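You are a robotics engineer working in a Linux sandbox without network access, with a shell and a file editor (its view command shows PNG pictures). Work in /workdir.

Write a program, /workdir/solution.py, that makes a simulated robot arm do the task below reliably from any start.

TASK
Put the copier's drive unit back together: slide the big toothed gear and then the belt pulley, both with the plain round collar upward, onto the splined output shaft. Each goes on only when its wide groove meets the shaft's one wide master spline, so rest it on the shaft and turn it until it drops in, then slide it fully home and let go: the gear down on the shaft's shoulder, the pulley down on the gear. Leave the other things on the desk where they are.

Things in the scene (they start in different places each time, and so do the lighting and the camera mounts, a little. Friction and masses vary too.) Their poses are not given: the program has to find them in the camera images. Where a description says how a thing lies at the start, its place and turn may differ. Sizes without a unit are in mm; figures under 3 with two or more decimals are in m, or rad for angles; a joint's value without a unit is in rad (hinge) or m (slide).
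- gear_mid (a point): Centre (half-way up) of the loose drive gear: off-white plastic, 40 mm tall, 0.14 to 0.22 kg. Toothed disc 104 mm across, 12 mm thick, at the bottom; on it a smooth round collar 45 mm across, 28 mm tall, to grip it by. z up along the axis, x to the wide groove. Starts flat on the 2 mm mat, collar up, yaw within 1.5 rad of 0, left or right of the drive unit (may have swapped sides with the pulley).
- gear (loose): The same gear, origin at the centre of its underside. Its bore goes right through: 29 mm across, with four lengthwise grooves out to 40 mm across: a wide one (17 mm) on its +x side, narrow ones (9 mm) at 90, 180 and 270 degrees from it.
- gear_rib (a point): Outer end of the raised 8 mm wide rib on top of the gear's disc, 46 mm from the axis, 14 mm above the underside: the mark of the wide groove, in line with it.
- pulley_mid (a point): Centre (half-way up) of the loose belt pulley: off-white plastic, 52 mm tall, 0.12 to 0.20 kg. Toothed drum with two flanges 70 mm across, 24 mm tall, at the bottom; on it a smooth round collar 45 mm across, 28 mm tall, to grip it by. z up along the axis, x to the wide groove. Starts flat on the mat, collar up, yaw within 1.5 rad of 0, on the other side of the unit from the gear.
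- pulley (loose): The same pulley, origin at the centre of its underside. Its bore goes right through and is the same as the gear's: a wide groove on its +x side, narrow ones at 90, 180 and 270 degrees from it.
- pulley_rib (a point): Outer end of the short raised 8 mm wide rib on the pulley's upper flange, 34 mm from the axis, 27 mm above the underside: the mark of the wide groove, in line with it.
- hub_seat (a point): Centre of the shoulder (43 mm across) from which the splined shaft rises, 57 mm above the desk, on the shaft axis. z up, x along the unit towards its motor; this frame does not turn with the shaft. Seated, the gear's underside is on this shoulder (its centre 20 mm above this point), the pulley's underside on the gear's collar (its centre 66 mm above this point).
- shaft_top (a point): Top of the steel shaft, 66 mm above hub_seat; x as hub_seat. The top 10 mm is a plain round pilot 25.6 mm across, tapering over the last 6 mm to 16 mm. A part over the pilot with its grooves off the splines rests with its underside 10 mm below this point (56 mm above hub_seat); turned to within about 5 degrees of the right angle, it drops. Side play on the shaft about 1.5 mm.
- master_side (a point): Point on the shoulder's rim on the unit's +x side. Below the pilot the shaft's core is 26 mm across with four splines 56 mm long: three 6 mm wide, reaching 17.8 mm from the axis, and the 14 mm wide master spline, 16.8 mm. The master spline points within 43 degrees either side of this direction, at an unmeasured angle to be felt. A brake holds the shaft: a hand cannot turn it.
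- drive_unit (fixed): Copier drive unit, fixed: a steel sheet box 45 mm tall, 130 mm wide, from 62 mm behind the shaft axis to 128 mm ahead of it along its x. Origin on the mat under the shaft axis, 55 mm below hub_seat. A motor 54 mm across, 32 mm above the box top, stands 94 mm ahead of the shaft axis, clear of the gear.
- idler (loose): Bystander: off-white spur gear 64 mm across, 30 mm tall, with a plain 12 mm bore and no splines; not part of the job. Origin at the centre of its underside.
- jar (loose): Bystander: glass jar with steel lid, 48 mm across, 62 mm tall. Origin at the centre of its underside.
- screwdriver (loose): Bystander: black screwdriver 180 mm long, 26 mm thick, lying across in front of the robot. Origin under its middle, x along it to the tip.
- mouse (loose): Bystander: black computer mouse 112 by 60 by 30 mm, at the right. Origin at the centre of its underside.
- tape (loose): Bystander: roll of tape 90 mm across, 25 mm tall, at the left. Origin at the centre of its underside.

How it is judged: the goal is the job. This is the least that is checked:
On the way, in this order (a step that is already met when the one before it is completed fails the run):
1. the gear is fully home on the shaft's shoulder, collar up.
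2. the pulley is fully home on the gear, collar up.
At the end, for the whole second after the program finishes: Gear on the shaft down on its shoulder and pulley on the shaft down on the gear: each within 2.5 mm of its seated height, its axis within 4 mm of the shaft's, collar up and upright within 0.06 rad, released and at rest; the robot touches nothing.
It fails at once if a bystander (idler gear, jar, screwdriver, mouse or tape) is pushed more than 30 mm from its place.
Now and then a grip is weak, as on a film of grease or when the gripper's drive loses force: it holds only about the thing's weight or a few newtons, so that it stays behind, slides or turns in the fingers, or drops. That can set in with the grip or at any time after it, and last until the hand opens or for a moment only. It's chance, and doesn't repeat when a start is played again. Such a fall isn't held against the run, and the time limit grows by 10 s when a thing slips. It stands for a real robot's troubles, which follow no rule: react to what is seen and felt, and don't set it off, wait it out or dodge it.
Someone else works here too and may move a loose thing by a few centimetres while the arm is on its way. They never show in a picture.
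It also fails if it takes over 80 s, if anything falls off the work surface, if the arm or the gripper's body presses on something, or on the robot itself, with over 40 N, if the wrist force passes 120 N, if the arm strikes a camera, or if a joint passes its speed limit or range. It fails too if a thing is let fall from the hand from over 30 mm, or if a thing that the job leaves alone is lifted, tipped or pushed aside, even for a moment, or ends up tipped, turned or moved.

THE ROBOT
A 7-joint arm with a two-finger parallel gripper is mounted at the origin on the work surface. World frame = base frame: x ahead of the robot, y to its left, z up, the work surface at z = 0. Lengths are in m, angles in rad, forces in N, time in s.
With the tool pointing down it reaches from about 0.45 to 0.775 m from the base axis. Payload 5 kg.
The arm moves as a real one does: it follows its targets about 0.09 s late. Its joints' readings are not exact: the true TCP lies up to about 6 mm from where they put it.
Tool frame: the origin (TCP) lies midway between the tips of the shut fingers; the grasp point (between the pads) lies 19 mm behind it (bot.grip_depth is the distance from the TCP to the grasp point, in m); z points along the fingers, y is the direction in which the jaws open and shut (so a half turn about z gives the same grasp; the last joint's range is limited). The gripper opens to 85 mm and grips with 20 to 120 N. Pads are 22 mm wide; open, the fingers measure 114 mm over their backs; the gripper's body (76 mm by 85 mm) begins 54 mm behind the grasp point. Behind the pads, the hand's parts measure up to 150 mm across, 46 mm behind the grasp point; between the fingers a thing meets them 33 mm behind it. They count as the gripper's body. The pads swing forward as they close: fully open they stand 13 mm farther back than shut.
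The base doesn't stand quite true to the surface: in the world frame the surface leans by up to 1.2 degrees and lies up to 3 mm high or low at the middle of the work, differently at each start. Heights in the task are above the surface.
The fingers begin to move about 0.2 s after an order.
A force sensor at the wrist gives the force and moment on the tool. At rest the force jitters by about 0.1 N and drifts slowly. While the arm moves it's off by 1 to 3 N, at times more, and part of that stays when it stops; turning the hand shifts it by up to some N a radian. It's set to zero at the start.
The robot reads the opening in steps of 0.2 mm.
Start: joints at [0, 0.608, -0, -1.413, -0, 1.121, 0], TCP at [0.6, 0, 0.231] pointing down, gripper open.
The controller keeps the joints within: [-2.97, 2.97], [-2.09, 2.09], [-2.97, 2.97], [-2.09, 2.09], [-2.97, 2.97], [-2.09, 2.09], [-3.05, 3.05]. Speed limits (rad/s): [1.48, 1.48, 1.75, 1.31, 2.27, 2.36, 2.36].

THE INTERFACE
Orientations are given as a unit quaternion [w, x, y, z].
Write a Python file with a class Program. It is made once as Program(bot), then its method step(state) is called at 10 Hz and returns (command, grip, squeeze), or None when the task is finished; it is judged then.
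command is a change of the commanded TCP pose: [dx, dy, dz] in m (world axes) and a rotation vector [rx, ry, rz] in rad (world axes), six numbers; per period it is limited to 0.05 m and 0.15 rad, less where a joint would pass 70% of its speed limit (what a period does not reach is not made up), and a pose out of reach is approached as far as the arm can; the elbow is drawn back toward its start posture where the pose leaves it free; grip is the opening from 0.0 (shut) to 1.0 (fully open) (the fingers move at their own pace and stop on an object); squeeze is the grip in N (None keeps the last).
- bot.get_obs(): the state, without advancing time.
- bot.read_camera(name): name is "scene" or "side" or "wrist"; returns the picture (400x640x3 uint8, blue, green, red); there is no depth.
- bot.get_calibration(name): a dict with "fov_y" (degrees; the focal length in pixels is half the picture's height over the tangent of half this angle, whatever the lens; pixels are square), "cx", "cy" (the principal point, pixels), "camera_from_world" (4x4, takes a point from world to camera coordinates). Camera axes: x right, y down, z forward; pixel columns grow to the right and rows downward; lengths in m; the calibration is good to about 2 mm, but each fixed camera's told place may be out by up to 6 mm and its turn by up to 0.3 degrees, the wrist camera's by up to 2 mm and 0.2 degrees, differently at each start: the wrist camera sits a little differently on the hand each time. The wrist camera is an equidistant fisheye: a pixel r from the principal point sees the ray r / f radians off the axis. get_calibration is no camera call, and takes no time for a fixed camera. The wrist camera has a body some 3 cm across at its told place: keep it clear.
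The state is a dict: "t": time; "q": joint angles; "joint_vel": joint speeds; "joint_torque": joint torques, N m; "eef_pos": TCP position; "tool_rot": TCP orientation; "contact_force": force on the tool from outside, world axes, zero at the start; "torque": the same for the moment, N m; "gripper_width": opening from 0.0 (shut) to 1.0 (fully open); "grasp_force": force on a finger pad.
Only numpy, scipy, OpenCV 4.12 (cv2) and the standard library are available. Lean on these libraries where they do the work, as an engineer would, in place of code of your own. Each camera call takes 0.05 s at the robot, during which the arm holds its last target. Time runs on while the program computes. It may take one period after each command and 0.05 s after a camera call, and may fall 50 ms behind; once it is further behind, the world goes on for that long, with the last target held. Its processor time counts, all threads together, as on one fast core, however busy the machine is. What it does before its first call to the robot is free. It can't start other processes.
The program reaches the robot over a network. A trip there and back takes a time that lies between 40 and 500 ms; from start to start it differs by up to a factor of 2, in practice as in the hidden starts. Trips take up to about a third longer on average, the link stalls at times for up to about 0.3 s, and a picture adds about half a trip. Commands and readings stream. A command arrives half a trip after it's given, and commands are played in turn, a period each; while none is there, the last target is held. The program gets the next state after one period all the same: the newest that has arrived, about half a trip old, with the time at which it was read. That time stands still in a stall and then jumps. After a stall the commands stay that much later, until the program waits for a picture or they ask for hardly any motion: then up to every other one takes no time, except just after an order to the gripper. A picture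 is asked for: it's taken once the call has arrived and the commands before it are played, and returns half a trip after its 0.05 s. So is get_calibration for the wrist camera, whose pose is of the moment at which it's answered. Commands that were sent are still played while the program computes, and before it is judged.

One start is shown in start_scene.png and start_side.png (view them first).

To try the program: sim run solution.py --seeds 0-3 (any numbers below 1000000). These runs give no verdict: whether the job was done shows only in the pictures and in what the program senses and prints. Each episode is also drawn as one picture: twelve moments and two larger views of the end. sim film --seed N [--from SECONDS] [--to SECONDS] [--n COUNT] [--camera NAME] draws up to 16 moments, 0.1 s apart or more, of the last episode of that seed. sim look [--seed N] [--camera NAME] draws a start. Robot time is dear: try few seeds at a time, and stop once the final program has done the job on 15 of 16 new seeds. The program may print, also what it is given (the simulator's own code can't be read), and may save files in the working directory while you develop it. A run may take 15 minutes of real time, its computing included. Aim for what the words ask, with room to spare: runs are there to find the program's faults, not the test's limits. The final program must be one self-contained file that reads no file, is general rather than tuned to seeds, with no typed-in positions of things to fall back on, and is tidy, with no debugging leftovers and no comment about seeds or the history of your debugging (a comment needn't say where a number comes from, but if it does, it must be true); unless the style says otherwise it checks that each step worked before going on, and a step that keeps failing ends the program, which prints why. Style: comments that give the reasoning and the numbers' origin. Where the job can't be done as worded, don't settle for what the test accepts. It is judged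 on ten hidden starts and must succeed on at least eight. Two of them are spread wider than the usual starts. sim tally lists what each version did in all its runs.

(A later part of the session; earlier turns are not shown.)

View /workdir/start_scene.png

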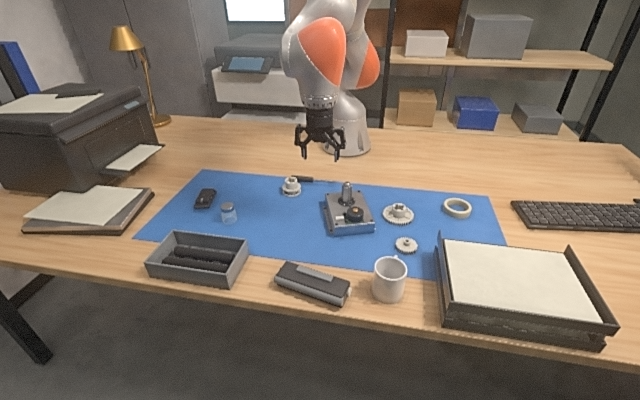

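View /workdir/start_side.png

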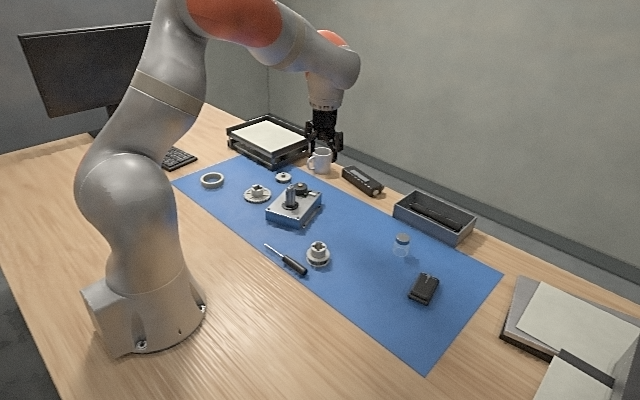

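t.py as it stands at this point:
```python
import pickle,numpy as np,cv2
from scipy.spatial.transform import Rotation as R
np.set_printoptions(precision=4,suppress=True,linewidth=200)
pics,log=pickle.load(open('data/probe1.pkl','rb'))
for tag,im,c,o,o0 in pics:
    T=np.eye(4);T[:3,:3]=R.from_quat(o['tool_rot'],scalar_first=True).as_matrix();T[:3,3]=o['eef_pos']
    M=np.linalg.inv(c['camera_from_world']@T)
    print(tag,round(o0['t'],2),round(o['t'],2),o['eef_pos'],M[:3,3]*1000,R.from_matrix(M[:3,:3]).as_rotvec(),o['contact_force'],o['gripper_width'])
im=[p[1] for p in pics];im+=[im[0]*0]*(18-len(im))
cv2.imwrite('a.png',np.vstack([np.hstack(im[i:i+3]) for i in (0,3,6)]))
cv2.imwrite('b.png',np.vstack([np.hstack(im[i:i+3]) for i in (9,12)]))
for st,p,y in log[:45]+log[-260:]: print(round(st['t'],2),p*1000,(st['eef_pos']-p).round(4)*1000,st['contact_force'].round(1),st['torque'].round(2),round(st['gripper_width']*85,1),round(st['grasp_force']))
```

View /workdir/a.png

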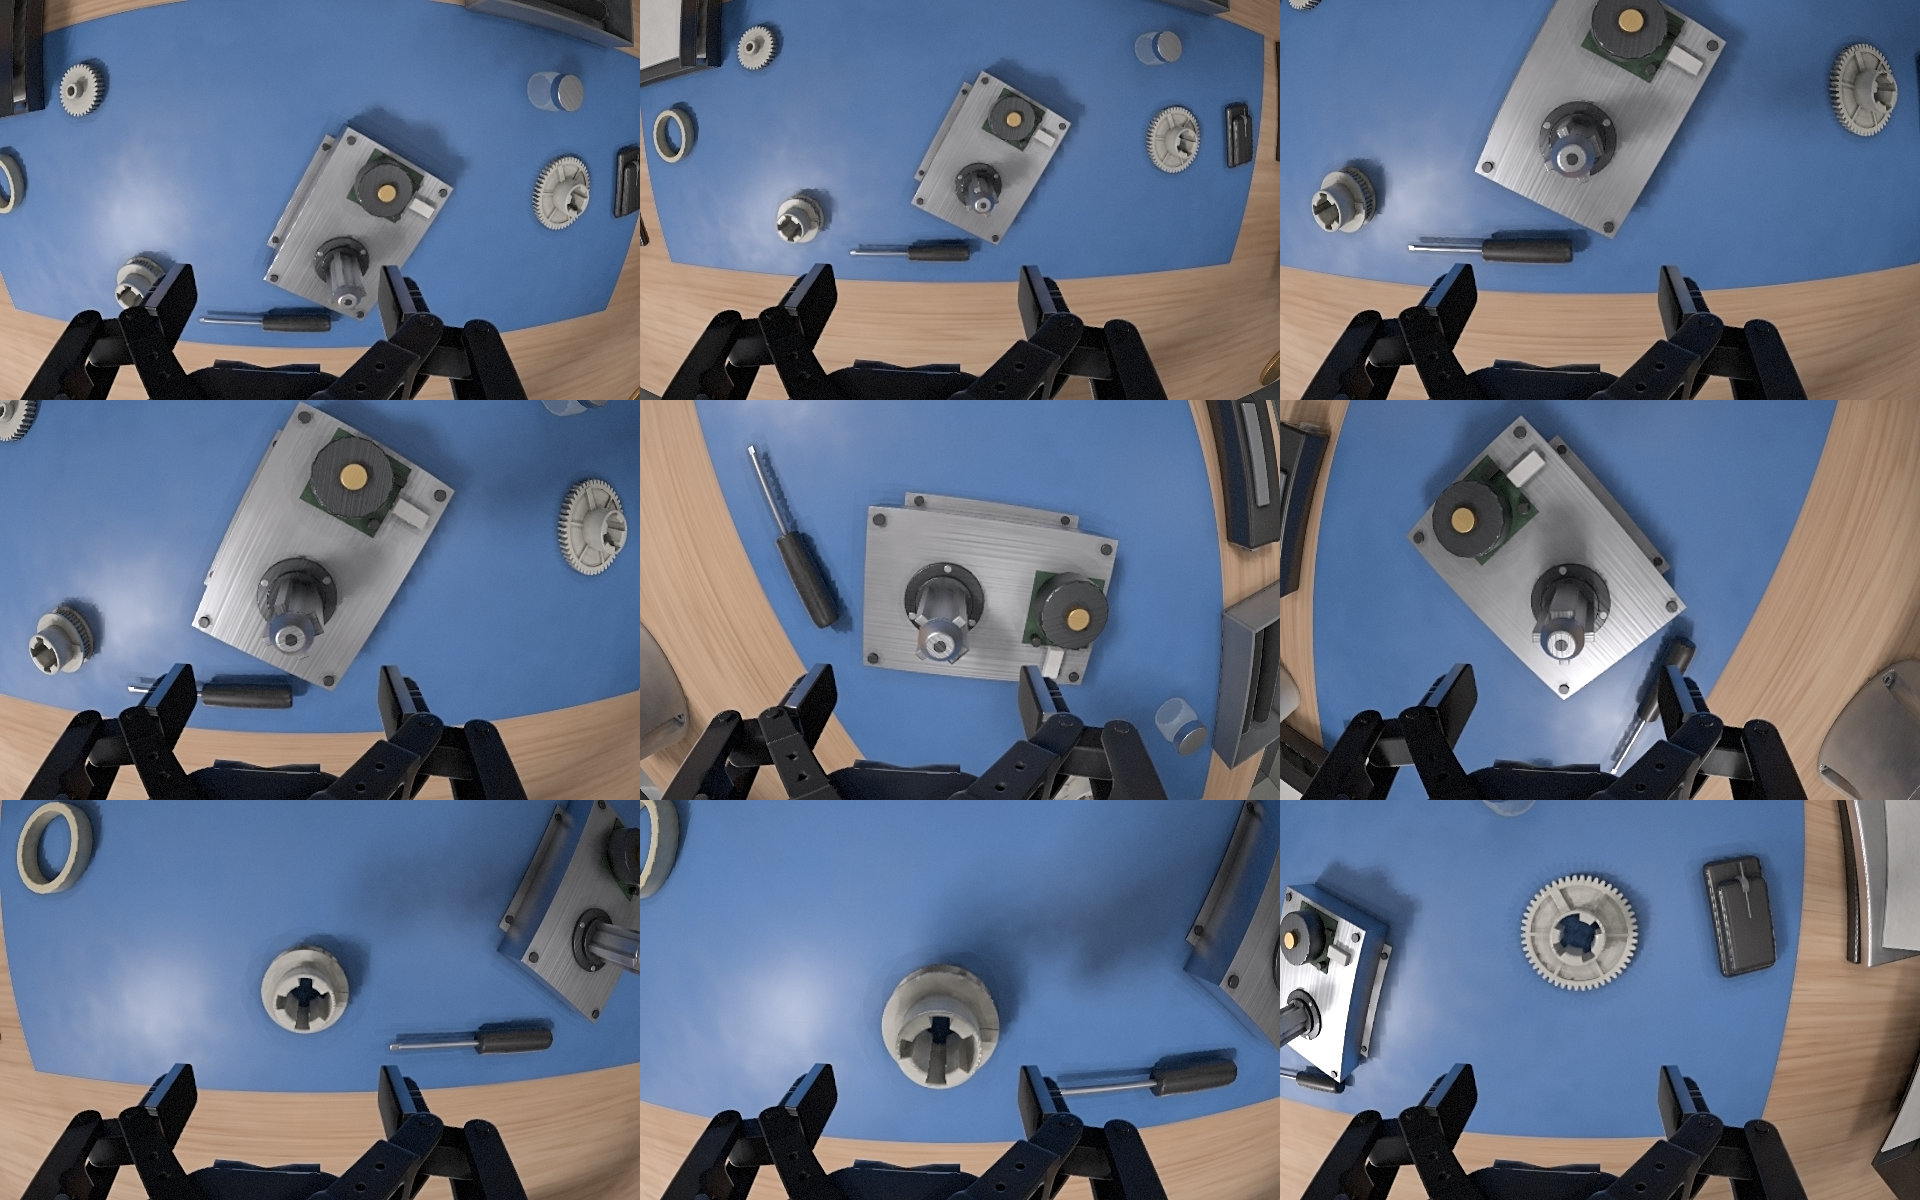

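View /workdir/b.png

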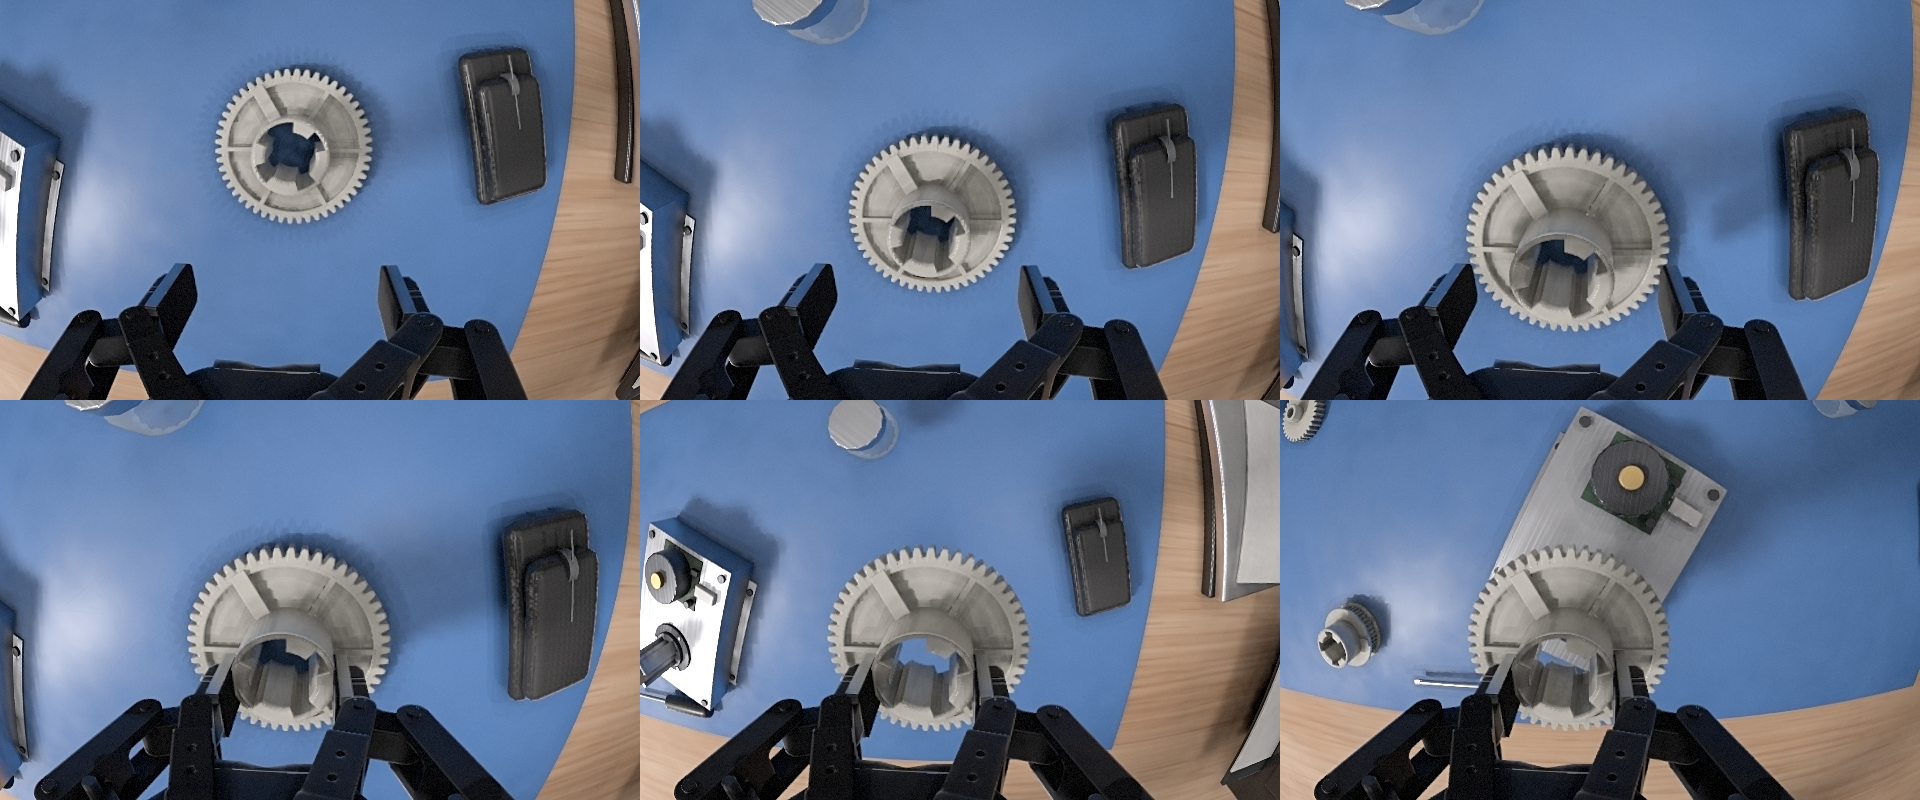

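```bash
cd /workdir; cat > cam.py <<'E'
import numpy as np,cv2
class Cam:
    def __init__(s,im,c):
        s.im=im;s.T=c['camera_from_world'];s.f=200/np.tan(np.radians(c['fov_y'])/2);s.c=np.array([c['cx'],c['cy']]);s.o=-s.T[:3,:3].T@s.T[:3,3]
    def proj(s,P):
        q=P@s.T[:3,:3].T+s.T[:3,3];r=np.hypot(q[...,0],q[...,1])+1e-12
        return s.c+q[...,:2]*(s.f*np.arctan2(r,q[...,2])/r)[...,None]
    def top(s,c,half,n=600):
        g=np.linspace(half,-half,n);X,Y=np.meshgrid(g,g,indexing='ij')
        uv=s.proj(np.stack([X+c[0],Y+c[1],X*0+c[2]],-1)).astype('f4')
        return cv2.remap(s.im,uv,None,cv2.INTER_CUBIC)
E
cat > t.py <<'E'
import pickle,numpy as np,cv2
from cam import Cam
pics,log=pickle.load(open('data/probe1.pkl','rb'))
C=[Cam(p[1],p[2]) for p in pics]
a=[C[i].top([.5005,-.0417,.113],.04,480) for i in (2,3,4,5)]
b=[C[i].top([.444,.2265,.054],.06,480) for i in (6,7)]+[C[i].top([.568,-.355,.042],.06,480) for i in (9,11)]
c=[C[i].top([.5005,-.0417,.047],.15,480) for i in (1,2,3,4)]
cv2.imwrite('a.png',np.vstack([np.hstack(a),np.hstack(b),np.hstack(c)]))
E
python3 t.py
```

View /workdir/a.png

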